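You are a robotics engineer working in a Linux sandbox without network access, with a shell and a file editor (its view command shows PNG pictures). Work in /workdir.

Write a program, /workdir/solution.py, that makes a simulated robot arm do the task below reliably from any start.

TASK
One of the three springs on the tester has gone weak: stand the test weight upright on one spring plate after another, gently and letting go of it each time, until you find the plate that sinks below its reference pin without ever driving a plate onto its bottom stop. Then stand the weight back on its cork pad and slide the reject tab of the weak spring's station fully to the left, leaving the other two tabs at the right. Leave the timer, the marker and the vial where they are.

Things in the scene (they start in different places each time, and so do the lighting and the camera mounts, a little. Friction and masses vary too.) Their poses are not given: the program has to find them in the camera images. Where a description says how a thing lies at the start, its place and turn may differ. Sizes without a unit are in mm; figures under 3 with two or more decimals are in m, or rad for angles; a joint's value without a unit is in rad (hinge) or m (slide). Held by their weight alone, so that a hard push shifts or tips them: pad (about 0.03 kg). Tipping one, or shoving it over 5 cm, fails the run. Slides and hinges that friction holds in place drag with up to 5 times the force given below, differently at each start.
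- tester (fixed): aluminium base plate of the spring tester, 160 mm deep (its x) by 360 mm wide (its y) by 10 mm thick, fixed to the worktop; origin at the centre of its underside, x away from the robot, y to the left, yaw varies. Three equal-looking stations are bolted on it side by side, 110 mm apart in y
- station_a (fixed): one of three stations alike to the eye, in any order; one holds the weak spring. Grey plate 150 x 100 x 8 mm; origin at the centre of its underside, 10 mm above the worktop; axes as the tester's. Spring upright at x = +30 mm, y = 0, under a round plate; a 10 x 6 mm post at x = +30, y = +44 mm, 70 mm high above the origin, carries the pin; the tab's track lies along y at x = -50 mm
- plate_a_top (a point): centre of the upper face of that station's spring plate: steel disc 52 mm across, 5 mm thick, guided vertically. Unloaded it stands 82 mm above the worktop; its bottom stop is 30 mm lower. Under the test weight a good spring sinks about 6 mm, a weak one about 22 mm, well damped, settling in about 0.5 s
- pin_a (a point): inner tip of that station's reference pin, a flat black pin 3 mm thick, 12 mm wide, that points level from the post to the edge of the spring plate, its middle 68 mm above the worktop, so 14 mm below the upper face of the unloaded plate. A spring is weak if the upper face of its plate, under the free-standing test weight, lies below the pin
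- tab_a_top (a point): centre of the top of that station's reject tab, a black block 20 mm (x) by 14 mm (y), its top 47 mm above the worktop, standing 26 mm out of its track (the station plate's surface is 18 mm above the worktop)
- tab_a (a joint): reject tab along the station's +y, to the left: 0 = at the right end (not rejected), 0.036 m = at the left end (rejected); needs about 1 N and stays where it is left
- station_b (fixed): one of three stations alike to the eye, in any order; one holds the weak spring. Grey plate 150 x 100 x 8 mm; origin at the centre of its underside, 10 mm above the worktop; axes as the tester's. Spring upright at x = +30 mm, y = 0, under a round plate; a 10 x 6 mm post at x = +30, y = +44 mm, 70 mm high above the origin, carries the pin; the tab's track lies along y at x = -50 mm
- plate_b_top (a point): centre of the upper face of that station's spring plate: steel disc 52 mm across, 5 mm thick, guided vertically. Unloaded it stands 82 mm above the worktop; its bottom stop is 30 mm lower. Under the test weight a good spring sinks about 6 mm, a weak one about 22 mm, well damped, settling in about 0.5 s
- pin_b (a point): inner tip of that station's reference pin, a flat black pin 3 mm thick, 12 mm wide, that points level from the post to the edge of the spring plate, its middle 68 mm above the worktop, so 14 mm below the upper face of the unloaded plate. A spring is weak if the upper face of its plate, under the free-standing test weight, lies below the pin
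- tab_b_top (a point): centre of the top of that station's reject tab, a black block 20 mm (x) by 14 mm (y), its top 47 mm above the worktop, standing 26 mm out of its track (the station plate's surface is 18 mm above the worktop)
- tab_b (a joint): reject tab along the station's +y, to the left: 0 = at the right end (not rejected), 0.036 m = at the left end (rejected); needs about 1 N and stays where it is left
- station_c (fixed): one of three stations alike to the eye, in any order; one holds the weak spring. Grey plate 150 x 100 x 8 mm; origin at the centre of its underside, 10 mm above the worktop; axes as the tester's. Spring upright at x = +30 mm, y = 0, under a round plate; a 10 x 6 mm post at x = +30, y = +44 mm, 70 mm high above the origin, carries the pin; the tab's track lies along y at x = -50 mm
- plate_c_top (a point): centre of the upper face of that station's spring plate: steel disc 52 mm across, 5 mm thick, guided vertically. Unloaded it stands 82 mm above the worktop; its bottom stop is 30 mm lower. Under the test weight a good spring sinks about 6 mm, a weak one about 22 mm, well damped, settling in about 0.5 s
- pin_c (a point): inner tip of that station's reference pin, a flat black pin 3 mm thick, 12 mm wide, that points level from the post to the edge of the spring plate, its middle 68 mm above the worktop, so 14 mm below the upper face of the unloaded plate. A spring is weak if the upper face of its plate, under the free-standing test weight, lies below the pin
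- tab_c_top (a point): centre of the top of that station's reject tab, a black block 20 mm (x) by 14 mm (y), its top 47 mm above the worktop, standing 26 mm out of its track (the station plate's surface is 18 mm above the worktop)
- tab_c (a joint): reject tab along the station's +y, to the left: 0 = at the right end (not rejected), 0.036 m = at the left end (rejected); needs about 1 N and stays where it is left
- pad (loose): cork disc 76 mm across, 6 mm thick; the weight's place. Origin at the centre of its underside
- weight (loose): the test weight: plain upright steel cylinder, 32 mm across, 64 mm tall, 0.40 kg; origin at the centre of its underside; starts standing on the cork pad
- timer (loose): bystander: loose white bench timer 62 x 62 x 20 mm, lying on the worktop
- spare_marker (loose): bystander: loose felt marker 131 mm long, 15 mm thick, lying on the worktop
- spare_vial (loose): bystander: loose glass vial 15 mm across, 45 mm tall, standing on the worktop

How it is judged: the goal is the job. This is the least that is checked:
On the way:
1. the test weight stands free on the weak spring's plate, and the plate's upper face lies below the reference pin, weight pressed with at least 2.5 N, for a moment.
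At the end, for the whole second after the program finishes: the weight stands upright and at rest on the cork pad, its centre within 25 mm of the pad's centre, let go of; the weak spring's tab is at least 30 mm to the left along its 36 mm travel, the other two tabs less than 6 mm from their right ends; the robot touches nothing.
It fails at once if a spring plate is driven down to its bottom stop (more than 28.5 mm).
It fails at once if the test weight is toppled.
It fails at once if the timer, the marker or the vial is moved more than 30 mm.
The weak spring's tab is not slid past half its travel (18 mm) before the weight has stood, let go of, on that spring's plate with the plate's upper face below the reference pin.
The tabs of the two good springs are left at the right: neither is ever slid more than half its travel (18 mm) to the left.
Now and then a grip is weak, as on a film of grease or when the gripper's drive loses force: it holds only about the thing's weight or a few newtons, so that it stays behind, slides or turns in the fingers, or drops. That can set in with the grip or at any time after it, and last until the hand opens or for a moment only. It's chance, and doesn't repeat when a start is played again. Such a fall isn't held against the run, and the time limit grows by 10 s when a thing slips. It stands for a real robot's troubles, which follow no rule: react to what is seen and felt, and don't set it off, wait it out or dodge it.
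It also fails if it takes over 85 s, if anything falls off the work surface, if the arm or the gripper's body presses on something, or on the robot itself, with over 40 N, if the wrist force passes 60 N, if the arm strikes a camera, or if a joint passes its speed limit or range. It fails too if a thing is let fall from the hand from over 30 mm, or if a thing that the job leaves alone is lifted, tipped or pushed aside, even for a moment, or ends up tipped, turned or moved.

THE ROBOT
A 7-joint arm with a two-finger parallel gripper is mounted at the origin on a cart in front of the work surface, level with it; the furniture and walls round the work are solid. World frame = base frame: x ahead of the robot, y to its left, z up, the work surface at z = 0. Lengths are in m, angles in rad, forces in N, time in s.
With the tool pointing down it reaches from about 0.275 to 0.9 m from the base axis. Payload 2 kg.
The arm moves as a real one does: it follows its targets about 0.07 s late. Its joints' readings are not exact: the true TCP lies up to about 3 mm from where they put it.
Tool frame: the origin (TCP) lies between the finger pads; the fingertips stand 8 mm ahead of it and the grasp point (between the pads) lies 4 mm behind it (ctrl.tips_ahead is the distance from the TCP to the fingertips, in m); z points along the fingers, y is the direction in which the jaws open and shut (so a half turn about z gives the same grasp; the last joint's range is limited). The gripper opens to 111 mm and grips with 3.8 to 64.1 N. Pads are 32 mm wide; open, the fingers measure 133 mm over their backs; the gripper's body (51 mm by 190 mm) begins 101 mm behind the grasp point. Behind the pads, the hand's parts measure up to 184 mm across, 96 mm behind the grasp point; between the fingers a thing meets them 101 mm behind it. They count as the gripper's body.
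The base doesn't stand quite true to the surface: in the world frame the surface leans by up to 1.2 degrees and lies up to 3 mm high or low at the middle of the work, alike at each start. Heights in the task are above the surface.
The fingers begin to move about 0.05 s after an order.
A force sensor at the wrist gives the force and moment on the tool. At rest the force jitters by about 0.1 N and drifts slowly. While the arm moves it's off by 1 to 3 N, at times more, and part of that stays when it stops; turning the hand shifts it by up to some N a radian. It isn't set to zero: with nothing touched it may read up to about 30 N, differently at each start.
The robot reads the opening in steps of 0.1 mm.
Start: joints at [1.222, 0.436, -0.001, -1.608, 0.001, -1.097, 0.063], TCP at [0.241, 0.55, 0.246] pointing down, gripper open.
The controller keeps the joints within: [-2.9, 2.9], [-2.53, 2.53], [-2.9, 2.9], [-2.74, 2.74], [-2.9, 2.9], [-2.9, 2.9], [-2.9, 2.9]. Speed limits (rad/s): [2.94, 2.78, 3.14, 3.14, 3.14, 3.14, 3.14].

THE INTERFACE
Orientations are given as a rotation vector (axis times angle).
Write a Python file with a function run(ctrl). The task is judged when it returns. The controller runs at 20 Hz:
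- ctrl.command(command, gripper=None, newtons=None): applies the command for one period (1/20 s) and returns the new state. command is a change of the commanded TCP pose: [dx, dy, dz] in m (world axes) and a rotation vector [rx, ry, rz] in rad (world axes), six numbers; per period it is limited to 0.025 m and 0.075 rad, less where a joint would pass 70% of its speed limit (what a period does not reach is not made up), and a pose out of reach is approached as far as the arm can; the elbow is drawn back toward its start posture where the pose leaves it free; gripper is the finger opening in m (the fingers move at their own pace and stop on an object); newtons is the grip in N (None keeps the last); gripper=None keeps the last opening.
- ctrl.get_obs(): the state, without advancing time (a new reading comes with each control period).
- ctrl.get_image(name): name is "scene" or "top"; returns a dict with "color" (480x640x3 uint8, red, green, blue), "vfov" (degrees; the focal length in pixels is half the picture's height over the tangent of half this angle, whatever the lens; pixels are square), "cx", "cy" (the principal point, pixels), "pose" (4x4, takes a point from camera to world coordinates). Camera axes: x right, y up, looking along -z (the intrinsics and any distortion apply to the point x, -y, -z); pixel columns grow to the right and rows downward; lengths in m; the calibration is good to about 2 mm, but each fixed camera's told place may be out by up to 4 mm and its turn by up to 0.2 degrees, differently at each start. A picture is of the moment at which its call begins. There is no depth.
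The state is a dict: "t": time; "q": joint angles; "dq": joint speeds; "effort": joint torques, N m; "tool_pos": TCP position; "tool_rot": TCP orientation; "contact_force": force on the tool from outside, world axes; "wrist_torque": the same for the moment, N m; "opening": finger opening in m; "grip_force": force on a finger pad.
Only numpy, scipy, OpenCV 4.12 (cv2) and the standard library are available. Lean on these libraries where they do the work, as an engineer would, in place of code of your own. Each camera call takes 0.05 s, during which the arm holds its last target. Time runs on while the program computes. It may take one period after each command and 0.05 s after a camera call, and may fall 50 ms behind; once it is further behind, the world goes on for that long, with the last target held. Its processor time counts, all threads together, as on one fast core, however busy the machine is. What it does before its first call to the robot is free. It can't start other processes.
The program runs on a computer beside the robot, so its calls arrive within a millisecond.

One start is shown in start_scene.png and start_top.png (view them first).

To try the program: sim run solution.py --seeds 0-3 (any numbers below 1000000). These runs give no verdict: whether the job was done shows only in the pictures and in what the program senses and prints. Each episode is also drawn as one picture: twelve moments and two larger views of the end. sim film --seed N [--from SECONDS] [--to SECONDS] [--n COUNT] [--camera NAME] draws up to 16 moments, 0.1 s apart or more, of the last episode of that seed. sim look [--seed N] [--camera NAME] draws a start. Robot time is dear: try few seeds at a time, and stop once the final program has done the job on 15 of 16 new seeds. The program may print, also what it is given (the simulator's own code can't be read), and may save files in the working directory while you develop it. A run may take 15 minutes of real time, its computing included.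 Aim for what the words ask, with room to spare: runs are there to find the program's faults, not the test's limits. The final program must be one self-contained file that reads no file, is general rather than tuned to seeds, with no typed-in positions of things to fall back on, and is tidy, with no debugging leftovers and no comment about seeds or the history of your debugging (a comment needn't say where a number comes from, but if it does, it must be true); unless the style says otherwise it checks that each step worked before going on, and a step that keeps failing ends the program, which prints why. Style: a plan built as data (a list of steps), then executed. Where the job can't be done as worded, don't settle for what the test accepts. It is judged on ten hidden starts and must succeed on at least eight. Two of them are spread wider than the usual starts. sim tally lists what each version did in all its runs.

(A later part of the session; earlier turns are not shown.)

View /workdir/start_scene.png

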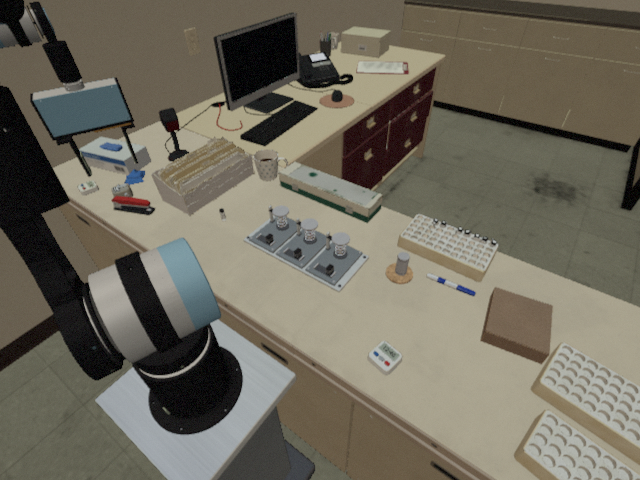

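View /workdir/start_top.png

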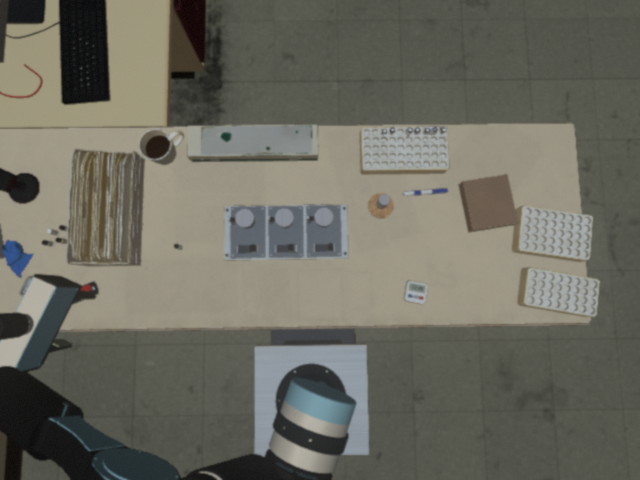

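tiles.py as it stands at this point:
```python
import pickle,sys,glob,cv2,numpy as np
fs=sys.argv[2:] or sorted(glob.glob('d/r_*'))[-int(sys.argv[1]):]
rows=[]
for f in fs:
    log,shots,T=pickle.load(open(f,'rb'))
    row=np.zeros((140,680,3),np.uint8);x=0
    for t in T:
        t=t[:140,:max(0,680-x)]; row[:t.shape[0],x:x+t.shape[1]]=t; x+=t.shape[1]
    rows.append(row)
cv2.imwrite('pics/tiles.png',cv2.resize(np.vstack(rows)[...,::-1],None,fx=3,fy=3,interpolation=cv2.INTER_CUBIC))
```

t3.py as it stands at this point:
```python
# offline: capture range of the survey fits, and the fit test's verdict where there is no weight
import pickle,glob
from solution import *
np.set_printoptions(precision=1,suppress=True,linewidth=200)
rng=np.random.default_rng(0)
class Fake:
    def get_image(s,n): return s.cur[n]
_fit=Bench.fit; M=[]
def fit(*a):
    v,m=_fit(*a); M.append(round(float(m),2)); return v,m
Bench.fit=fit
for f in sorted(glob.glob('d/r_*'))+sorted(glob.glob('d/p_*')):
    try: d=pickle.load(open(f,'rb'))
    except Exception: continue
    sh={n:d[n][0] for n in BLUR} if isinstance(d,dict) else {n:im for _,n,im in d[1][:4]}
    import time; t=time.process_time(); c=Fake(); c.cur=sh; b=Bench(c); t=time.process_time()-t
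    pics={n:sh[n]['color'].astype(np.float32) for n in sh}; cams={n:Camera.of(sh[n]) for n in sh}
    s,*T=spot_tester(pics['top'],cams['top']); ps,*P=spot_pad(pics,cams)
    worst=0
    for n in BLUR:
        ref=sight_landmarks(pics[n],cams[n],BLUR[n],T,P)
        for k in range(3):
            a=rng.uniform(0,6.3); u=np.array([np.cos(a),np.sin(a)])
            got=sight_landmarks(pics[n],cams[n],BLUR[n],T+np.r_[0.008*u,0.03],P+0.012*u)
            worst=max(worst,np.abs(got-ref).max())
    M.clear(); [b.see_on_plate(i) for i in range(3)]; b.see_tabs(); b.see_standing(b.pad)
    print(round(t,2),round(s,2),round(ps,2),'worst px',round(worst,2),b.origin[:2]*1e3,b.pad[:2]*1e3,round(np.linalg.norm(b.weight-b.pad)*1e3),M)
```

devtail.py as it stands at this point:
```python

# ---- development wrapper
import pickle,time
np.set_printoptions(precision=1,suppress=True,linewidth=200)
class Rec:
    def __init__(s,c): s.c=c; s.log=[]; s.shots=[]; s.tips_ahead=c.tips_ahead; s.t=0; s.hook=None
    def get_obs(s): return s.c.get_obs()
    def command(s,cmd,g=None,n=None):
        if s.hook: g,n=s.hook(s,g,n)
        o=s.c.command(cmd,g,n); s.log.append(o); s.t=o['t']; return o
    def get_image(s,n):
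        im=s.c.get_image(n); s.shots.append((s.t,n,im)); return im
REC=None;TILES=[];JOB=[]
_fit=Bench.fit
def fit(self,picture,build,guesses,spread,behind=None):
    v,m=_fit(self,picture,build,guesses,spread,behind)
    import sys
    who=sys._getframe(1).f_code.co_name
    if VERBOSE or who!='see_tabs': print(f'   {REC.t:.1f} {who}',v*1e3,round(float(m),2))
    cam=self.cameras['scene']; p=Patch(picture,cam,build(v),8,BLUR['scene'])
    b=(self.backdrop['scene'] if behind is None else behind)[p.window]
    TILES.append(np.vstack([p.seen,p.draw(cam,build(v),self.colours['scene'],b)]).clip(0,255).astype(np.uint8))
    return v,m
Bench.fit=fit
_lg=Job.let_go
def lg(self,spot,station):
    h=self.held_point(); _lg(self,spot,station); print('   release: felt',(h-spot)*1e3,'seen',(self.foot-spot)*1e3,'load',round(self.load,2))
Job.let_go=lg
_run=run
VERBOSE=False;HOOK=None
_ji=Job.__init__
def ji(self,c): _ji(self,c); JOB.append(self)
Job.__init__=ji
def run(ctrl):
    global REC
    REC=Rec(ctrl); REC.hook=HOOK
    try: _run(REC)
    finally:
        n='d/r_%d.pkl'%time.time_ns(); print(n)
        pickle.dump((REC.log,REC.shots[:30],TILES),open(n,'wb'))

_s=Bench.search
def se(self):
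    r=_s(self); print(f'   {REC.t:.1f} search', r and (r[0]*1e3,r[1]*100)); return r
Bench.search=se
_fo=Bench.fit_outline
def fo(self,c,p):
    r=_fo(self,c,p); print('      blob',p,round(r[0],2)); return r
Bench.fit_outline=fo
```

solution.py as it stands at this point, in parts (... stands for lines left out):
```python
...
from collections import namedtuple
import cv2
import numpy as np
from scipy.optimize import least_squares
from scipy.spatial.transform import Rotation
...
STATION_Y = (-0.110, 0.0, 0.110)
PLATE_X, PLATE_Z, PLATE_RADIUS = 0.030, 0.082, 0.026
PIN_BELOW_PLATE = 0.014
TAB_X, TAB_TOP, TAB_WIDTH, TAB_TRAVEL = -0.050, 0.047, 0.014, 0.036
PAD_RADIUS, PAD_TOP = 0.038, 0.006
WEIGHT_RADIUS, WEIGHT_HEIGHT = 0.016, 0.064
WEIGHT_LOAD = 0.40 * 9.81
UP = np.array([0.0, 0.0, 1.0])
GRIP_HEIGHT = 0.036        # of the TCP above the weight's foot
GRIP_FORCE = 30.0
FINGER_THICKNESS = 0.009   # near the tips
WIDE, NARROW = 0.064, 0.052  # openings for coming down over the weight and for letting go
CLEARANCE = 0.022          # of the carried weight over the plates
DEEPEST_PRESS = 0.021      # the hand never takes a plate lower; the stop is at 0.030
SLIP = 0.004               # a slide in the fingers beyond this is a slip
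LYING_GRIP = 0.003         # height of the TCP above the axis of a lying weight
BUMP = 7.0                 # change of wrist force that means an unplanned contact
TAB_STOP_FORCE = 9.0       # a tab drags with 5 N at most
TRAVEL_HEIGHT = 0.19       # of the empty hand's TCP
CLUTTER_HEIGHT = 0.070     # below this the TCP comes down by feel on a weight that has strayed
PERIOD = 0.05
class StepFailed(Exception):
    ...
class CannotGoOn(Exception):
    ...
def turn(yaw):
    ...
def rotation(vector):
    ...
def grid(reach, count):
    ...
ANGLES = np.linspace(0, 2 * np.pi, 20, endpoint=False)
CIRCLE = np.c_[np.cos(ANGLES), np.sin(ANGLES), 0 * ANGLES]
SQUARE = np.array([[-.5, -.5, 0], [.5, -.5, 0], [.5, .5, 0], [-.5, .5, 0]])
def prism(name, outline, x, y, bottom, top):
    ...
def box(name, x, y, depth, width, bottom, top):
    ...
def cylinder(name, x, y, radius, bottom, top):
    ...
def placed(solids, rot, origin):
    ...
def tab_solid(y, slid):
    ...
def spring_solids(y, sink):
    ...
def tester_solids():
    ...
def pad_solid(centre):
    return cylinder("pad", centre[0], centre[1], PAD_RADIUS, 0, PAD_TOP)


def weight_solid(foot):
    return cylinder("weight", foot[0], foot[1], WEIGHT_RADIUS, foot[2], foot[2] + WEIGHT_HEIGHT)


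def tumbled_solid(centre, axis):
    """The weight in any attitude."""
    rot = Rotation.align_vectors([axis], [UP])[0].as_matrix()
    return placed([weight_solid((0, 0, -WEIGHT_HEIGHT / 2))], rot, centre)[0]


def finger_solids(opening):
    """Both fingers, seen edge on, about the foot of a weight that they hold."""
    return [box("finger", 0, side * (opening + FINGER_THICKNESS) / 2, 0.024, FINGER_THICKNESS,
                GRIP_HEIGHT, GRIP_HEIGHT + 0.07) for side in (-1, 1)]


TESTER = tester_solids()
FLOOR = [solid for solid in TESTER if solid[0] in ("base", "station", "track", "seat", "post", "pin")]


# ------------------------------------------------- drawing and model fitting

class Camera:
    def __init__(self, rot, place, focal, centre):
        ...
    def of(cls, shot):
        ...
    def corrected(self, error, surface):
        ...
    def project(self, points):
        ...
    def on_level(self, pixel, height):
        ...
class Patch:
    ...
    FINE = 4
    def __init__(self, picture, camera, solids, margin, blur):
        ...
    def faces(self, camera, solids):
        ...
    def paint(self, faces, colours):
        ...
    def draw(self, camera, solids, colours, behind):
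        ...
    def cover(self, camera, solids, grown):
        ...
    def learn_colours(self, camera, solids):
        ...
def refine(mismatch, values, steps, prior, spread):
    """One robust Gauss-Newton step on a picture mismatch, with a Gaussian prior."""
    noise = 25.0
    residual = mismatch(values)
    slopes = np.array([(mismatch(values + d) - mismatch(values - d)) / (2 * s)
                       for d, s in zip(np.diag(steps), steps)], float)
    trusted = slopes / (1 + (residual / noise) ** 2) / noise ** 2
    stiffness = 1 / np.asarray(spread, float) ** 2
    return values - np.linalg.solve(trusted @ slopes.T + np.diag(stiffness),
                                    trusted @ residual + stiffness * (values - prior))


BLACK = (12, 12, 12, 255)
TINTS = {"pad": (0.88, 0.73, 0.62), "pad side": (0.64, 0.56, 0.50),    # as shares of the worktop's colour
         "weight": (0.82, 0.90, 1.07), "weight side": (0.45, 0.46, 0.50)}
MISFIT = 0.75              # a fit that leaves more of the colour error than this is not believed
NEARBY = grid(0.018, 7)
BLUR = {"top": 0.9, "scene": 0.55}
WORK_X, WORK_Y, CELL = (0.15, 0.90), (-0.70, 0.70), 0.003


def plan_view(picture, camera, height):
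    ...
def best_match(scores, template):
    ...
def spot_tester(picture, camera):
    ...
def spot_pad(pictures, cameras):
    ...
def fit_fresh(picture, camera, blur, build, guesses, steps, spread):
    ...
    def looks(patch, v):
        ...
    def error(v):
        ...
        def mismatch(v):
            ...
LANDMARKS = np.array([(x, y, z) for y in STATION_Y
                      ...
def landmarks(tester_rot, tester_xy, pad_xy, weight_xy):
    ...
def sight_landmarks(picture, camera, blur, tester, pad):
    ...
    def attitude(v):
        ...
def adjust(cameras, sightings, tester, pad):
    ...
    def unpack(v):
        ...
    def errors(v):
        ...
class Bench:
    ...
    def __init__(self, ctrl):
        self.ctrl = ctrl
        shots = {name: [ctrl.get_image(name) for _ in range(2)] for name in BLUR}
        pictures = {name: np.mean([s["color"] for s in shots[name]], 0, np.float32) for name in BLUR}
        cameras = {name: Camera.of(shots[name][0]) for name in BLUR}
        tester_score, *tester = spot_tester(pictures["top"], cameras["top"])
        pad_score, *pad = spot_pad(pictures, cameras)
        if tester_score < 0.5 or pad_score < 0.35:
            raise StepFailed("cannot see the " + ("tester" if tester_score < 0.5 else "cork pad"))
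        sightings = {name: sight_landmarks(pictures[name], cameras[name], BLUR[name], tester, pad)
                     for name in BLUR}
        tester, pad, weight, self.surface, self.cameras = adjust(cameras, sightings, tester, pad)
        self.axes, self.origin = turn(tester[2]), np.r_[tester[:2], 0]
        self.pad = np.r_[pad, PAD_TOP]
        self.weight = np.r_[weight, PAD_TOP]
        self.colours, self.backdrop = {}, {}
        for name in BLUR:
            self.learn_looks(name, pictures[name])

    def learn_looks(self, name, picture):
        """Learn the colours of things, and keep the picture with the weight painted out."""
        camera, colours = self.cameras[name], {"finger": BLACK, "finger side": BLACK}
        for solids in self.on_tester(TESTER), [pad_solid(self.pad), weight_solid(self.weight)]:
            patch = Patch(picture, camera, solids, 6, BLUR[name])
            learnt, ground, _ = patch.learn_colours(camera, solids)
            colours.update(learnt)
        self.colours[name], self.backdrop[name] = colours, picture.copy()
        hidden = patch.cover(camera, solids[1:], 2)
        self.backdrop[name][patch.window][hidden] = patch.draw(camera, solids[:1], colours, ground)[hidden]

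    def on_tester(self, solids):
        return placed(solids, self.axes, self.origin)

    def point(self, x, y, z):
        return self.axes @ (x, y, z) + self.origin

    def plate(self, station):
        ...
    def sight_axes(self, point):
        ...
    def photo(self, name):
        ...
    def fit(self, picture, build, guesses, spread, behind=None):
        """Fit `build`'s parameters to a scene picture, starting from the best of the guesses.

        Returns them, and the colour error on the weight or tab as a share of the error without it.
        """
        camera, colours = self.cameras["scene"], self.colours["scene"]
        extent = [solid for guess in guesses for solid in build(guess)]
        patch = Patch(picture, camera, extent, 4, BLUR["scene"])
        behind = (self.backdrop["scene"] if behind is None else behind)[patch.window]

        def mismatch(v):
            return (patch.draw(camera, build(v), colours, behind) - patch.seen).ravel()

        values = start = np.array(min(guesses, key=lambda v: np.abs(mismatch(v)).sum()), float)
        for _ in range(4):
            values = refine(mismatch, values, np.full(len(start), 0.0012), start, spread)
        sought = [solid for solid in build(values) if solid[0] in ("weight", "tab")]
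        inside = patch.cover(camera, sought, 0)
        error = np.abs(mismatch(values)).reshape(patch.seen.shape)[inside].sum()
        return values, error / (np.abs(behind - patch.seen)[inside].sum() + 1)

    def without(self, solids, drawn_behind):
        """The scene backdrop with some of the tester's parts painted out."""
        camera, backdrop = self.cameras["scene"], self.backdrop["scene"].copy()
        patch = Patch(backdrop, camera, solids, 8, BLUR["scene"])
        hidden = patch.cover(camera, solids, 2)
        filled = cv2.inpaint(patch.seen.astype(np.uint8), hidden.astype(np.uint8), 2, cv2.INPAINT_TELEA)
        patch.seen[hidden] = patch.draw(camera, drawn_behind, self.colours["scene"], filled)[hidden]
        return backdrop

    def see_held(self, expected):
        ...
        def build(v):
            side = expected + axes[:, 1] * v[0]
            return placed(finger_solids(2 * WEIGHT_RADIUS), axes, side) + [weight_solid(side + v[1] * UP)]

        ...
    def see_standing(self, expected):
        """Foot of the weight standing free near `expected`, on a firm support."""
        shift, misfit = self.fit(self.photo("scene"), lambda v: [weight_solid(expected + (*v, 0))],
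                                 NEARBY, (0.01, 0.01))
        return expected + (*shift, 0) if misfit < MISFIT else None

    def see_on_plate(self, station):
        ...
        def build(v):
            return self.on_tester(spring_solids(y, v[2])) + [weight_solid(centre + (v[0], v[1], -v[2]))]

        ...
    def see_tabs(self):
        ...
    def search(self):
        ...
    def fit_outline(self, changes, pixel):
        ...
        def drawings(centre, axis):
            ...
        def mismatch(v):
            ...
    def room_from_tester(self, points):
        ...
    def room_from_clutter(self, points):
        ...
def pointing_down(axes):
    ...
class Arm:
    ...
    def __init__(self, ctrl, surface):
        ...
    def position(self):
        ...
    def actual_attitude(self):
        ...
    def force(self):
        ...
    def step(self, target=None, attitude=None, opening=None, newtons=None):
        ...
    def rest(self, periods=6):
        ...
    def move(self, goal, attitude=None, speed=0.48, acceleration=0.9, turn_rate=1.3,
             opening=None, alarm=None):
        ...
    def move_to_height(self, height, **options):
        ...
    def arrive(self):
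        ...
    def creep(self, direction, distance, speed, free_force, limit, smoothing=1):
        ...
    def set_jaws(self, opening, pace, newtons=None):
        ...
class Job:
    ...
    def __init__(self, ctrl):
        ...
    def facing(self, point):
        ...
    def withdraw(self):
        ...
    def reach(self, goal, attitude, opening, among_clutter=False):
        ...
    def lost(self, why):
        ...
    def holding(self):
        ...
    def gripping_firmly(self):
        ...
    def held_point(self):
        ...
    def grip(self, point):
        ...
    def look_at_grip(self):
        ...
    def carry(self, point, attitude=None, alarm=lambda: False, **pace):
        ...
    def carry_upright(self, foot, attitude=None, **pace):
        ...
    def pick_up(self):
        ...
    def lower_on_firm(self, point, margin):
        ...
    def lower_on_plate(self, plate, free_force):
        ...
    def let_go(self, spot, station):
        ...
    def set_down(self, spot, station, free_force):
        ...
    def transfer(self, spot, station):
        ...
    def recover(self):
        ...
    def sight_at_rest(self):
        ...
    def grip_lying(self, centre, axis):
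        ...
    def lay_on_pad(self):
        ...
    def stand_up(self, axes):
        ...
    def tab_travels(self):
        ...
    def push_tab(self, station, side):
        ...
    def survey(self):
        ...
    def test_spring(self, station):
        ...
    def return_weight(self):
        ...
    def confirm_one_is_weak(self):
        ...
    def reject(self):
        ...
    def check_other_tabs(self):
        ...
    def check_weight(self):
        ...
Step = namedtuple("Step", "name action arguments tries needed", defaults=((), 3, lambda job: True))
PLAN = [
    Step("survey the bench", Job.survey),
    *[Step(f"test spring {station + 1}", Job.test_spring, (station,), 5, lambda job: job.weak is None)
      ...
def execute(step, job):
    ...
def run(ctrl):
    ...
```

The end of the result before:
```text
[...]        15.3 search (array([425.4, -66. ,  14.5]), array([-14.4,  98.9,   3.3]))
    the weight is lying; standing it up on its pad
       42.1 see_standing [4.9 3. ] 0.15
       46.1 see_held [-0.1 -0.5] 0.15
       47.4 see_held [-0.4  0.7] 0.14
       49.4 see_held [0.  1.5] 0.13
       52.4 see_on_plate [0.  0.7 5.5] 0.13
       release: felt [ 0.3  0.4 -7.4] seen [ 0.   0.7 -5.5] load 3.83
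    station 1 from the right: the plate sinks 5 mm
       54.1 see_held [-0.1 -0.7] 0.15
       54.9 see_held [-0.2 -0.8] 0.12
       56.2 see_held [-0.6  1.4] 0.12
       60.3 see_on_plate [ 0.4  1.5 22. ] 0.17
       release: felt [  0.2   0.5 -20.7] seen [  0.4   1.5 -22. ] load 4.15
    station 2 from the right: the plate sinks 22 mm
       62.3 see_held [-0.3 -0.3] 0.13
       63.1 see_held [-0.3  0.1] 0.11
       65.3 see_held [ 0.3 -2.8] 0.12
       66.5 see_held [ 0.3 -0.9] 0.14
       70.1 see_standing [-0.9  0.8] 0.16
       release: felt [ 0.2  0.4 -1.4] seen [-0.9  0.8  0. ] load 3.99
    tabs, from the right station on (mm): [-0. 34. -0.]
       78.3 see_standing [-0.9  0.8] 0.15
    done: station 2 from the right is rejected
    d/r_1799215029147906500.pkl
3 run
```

```bash
cd /workdir; python3 tiles.py 0 d/r_1799214984578349476.pkl; python3 - <<'E'
import pickle,cv2,numpy as np
log,shots,T=pickle.load(open('/workdir/d/r_1799214984578349476.pkl','rb'))
print([(round(t,1),n,im['color'].mean((0,1)).round()) for t,n,im in shots])
cv2.imwrite('/workdir/pics/s20.png',np.vstack([np.hstack([shots[i][2]['color'][...,::-1] for i in r]) for r in((0,2,3),(4,5,-1))]))
E
```

View /workdir/pics/tiles.png

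View /workdir/pics/s20.png

```text
[(0, 'top', array([105.,  96.,  78.])), (0, 'top', array([105.,  96.,  78.])), (0, 'scene', array([115., 107.,  92.])), (0, 'scene', array([115., 107.,  92.])), (0, 'scene', array([115., 107.,  92.])), (8.5, 'scene', array([127., 119., 105.])), (9.8, 'scene', array([123., 116., 102.])), (12.4, 'scene', array([116., 108.,  94.])), (16.4, 'scene', array([118., 110.,  96.])), (17.1, 'scene', array([117., 110.,  95.])), (19.0, 'scene', array([123., 116., 102.])), (20.3, 'scene', array([126., 119., 104.])), (23.5, 'scene', array([127., 120., 106.])), (31.6, 'scene', array([114., 106.,  92.])), (31.6, 'scene', array([114., 106.,  92.])), (31.6, 'scene', array([114., 106.,  92.]))]
```

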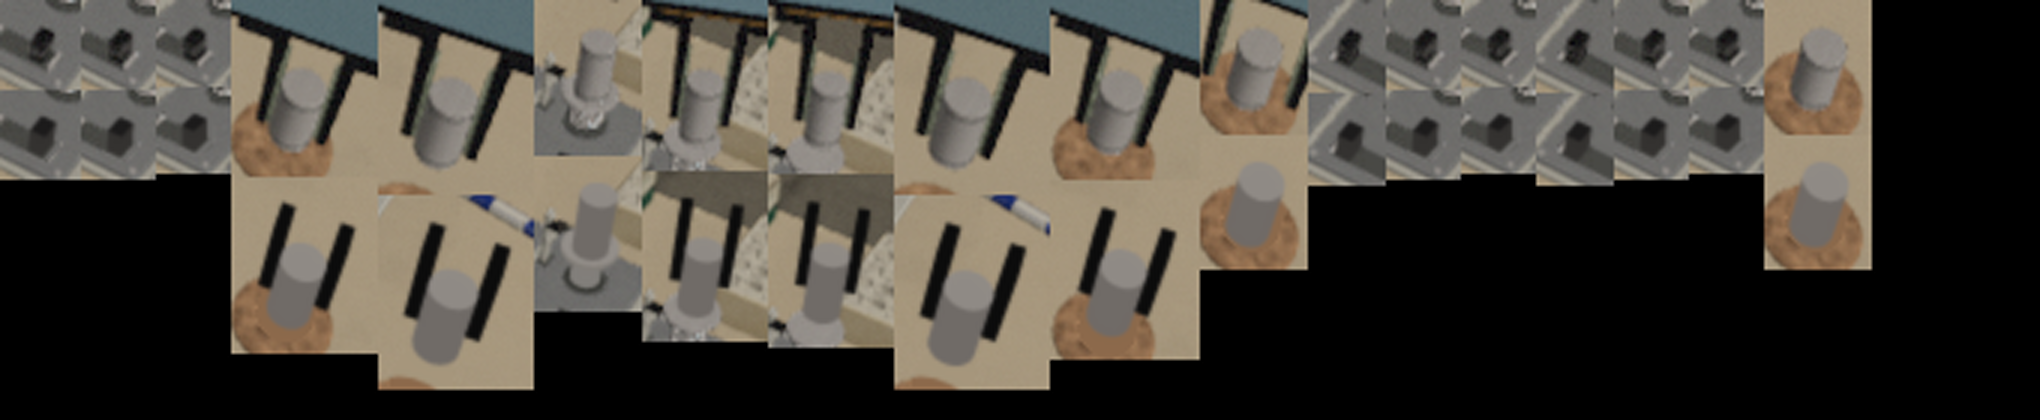

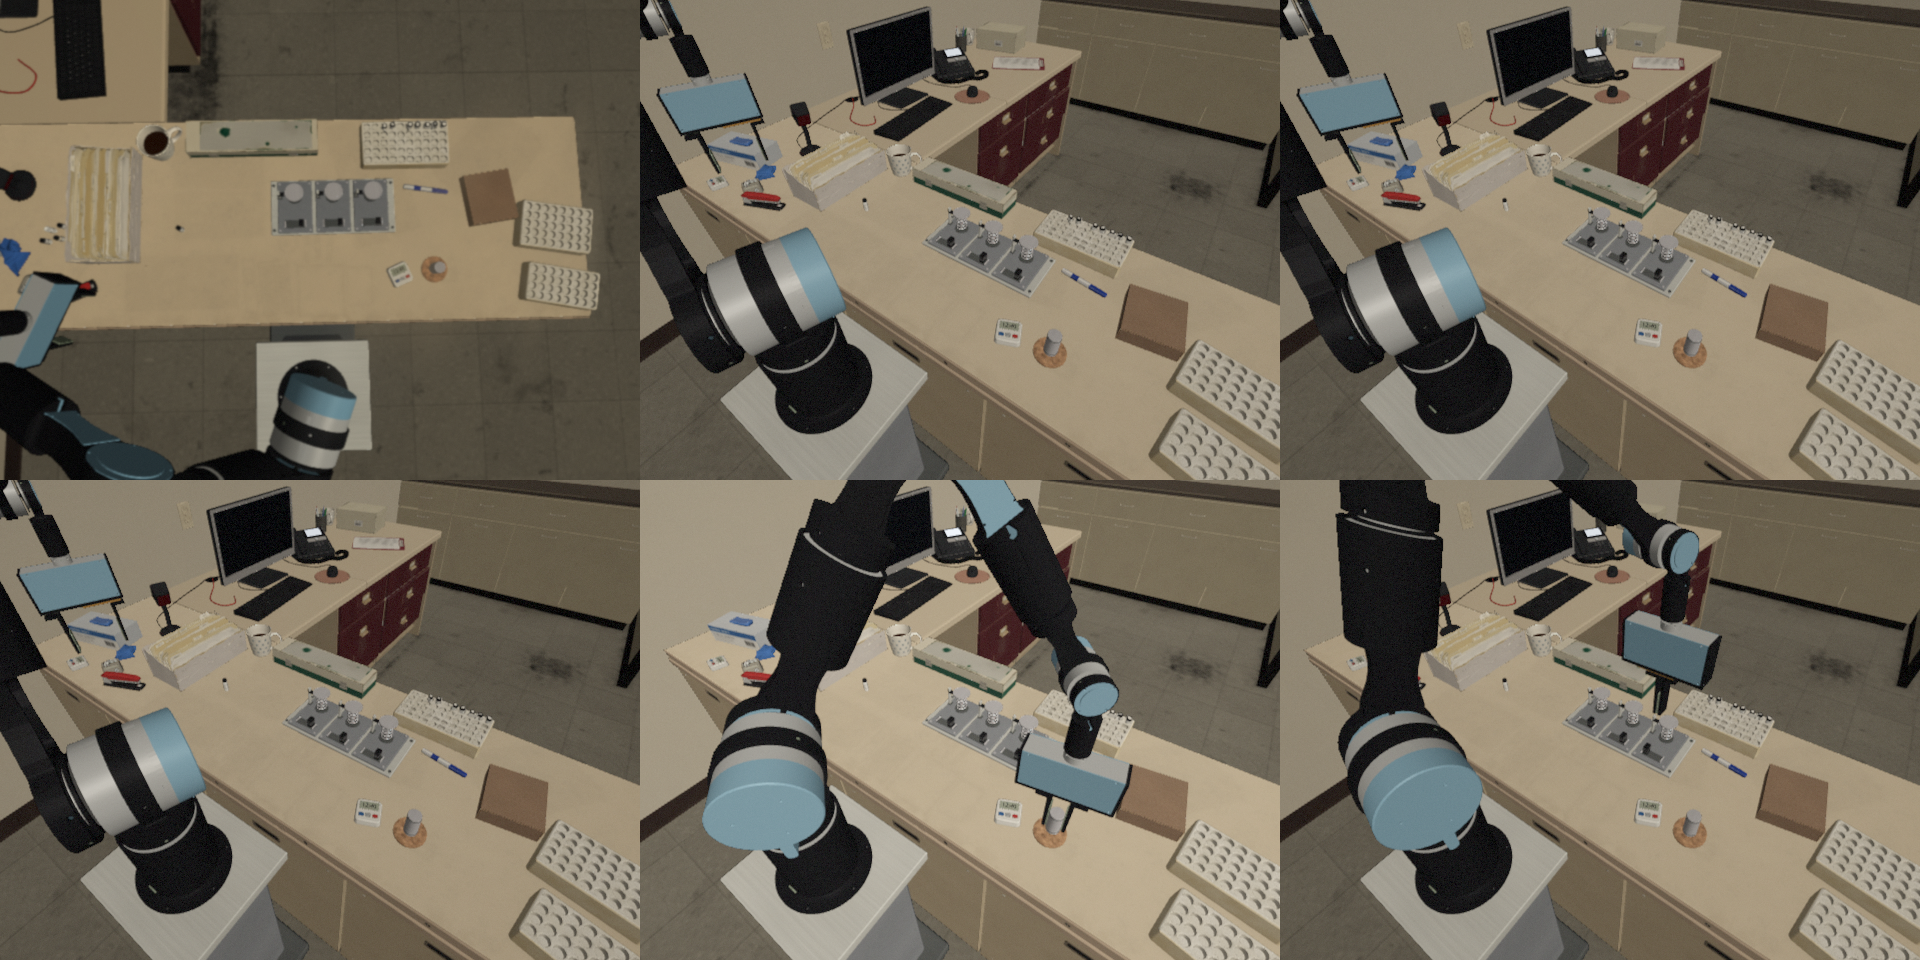

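```bash
cd /workdir; python3 - <<'E'
s=open('solution.py').read()
def rep(a,b,n=1):
    global s
    assert s.count(a)==n,(s.count(a),a)
    s=s.replace(a,b)
def between(a,b,new):
    global s
    i=s.index(a); j=s.index(b,i); s=s[:i]+new+s[j:]
rep('''def tumbled_solid''','''def shaded_weight():
    """The weight as seen along +x: its near side in strips, each with its own shade, and its top."""
    strips = [prism(f"weight strip {i}", CIRCLE[i:i + 3] * WEIGHT_RADIUS, 0, 0, 0, WEIGHT_HEIGHT)
              for i in range(len(CIRCLE) // 4, 3 * len(CIRCLE) // 4, 2)]
    return strips + [cylinder("weight", 0, 0, WEIGHT_RADIUS, WEIGHT_HEIGHT - 1e-4, WEIGHT_HEIGHT)]


def tumbled_solid''')
rep("TESTER = tester_solids()\n","TESTER, SHADED_WEIGHT = tester_solids(), shaded_weight()\n")
between("        self.colours, self.backdrop = {}, {}","    def on_tester",'''        self.backdrop = {name: self.without_weight(name, pictures[name]) for name in BLUR}
        self.colours = {"finger": BLACK, "finger side": BLACK}
        scene = self.cameras["scene"]
        for solids in self.on_tester(TESTER), [pad_solid(self.pad), *self.weight_at(self.weight)]:
            patch = Patch(pictures["scene"], scene, solids, 6, BLUR["scene"])
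            self.colours.update(patch.learn_colours(scene, solids)[0])

    def without_weight(self, name, picture):
        """A first picture with the weight painted out."""
        camera, pad, weight = self.cameras[name], pad_solid(self.pad), weight_solid(self.weight)
        backdrop = picture.copy()
        patch = Patch(backdrop, camera, [pad, weight], 6, BLUR[name])
        colours, ground, _ = patch.learn_colours(camera, [pad, weight])
        hidden = patch.cover(camera, [weight], 2)
        patch.seen[hidden] = patch.draw(camera, [pad], colours, ground)[hidden]
        return backdrop

    def weight_at(self, foot):
        return placed(SHADED_WEIGHT, self.sight_axes(foot), foot)

''')
rep('camera, colours = self.cameras["scene"], self.colours["scene"]','camera, colours = self.cameras["scene"], self.colours')
rep('self.colours["scene"]','self.colours')
rep('if solid[0] in ("weight", "tab")]','if solid[0].startswith(("weight", "tab"))]')
rep("[weight_solid(side + v[1] * UP)]","self.weight_at(side + v[1] * UP)")
rep("lambda v: [weight_solid(expected + (*v, 0))]","lambda v: self.weight_at(expected + (*v, 0))")
rep("[weight_solid(centre + (v[0], v[1], -v[2]))]","self.weight_at(centre + (v[0], v[1], -v[2]))")
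rep("MISFIT = 0.75","MISFIT = 0.8 ")
open('solution.py','w').write(s)
t=open('devtail.py').read().replace("self.colours['scene']","self.colours")
open('devtail.py','w').write(t)
E
cat > t5.py <<'E'
import pickle
from solution import *
np.set_printoptions(precision=1,suppress=True,linewidth=200)
class Fake:
    def get_image(s,n): return s.cur[n]
_fit=Bench.fit
def fit(*a):
    v,m=_fit(*a); print('  ',v*1e3,round(float(m),2)); return v,m
Bench.fit=fit
for f,k in (('d/r_1799214984578349476.pkl',(7,)),('d/r_1799213953049280390.pkl',(6,9,12))):
    log,shots,T=pickle.load(open(f,'rb'))
    c=Fake(); c.cur={n:im for _,n,im in shots[:4]}; b=Bench(c)
    for i in k:
        c.cur={'scene':shots[i][2]}; print(shots[i][0]); [b.see_on_plate(j) for j in range(3)]
    c.cur={'scene':shots[-1][2]}; b.see_standing(b.pad)
E
python3 t5.py;OMP_NUM_THREADS=1 python3 t3.py | cut -c1-120 | sed -n '17,23p'
```

```text
12.3667
   [-2.5 -2.7 20. ] 0.36
   [-23.3   3.1  23.9] 1.36
   [-24.6  -3.5  22.9] 1.21
   [0.9 0.6] 0.2
14.8333
   [1.8 1.8 7.1] 0.21
   [ 16.5 -23.    0.8] 1.31
   [-27.1  -7.5  19.1] 2.25
21.6833
   [-26.    7.8  17.9] 2.23
   [0.5 0.1 6.5] 0.24
   [ 17.4 -22.9   0.7] 1.58
29.4833
   [-25.6  13.9  17.1] 2.59
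   [-27.4  10.5  16.4] 2.25
   [ 0.1  0.3 22.9] 0.25
   [-1.3 -0.7] 0.15
1.05 0.85 0.64 worst px 0.05 [522.8 193. ] [ 457.2 -398.9] 6 [2.56, 1.99, 6.64, 0.27, 0.32, 0.39, 0.13]
1.14 0.87 0.7 worst px 0.04 [486.5  30.5] [ 483.2 -263.8] 1 [1.3, 1.48, 2.1, 0.25, 0.23, 0.29, 0.12]
1.06 0.87 0.61 worst px 0.02 [523.8  95.8] [ 385.9 -414. ] 10 [1.89, 2.15, 1.86, 0.24, 0.28, 0.25, 0.14]
1.05 0.84 0.76 worst px 0.03 [534.2 -70.3] [ 345.8 -359.7] 3 [1.12, 0.97, 1.23, 0.21, 0.21, 0.22, 0.21]
0.99 0.85 0.75 worst px 0.04 [532.9  96.8] [ 460.  -270.5] 4 [2.15, 3.33, 1.78, 0.23, 0.3, 0.29, 0.1]
1.02 0.88 0.72 worst px 0.02 [505.7 157.3] [ 513.6 -262.9] 4 [2.36, 2.45, 2.25, 0.26, 0.26, 0.33, 0.09]
1.08 0.9 0.7 worst px 0.02 [456.5 169.3] [ 463.6 -283.3] 9 [1.5, 1.67, 1.77, 0.25, 0.2, 0.28, 0.09]
```

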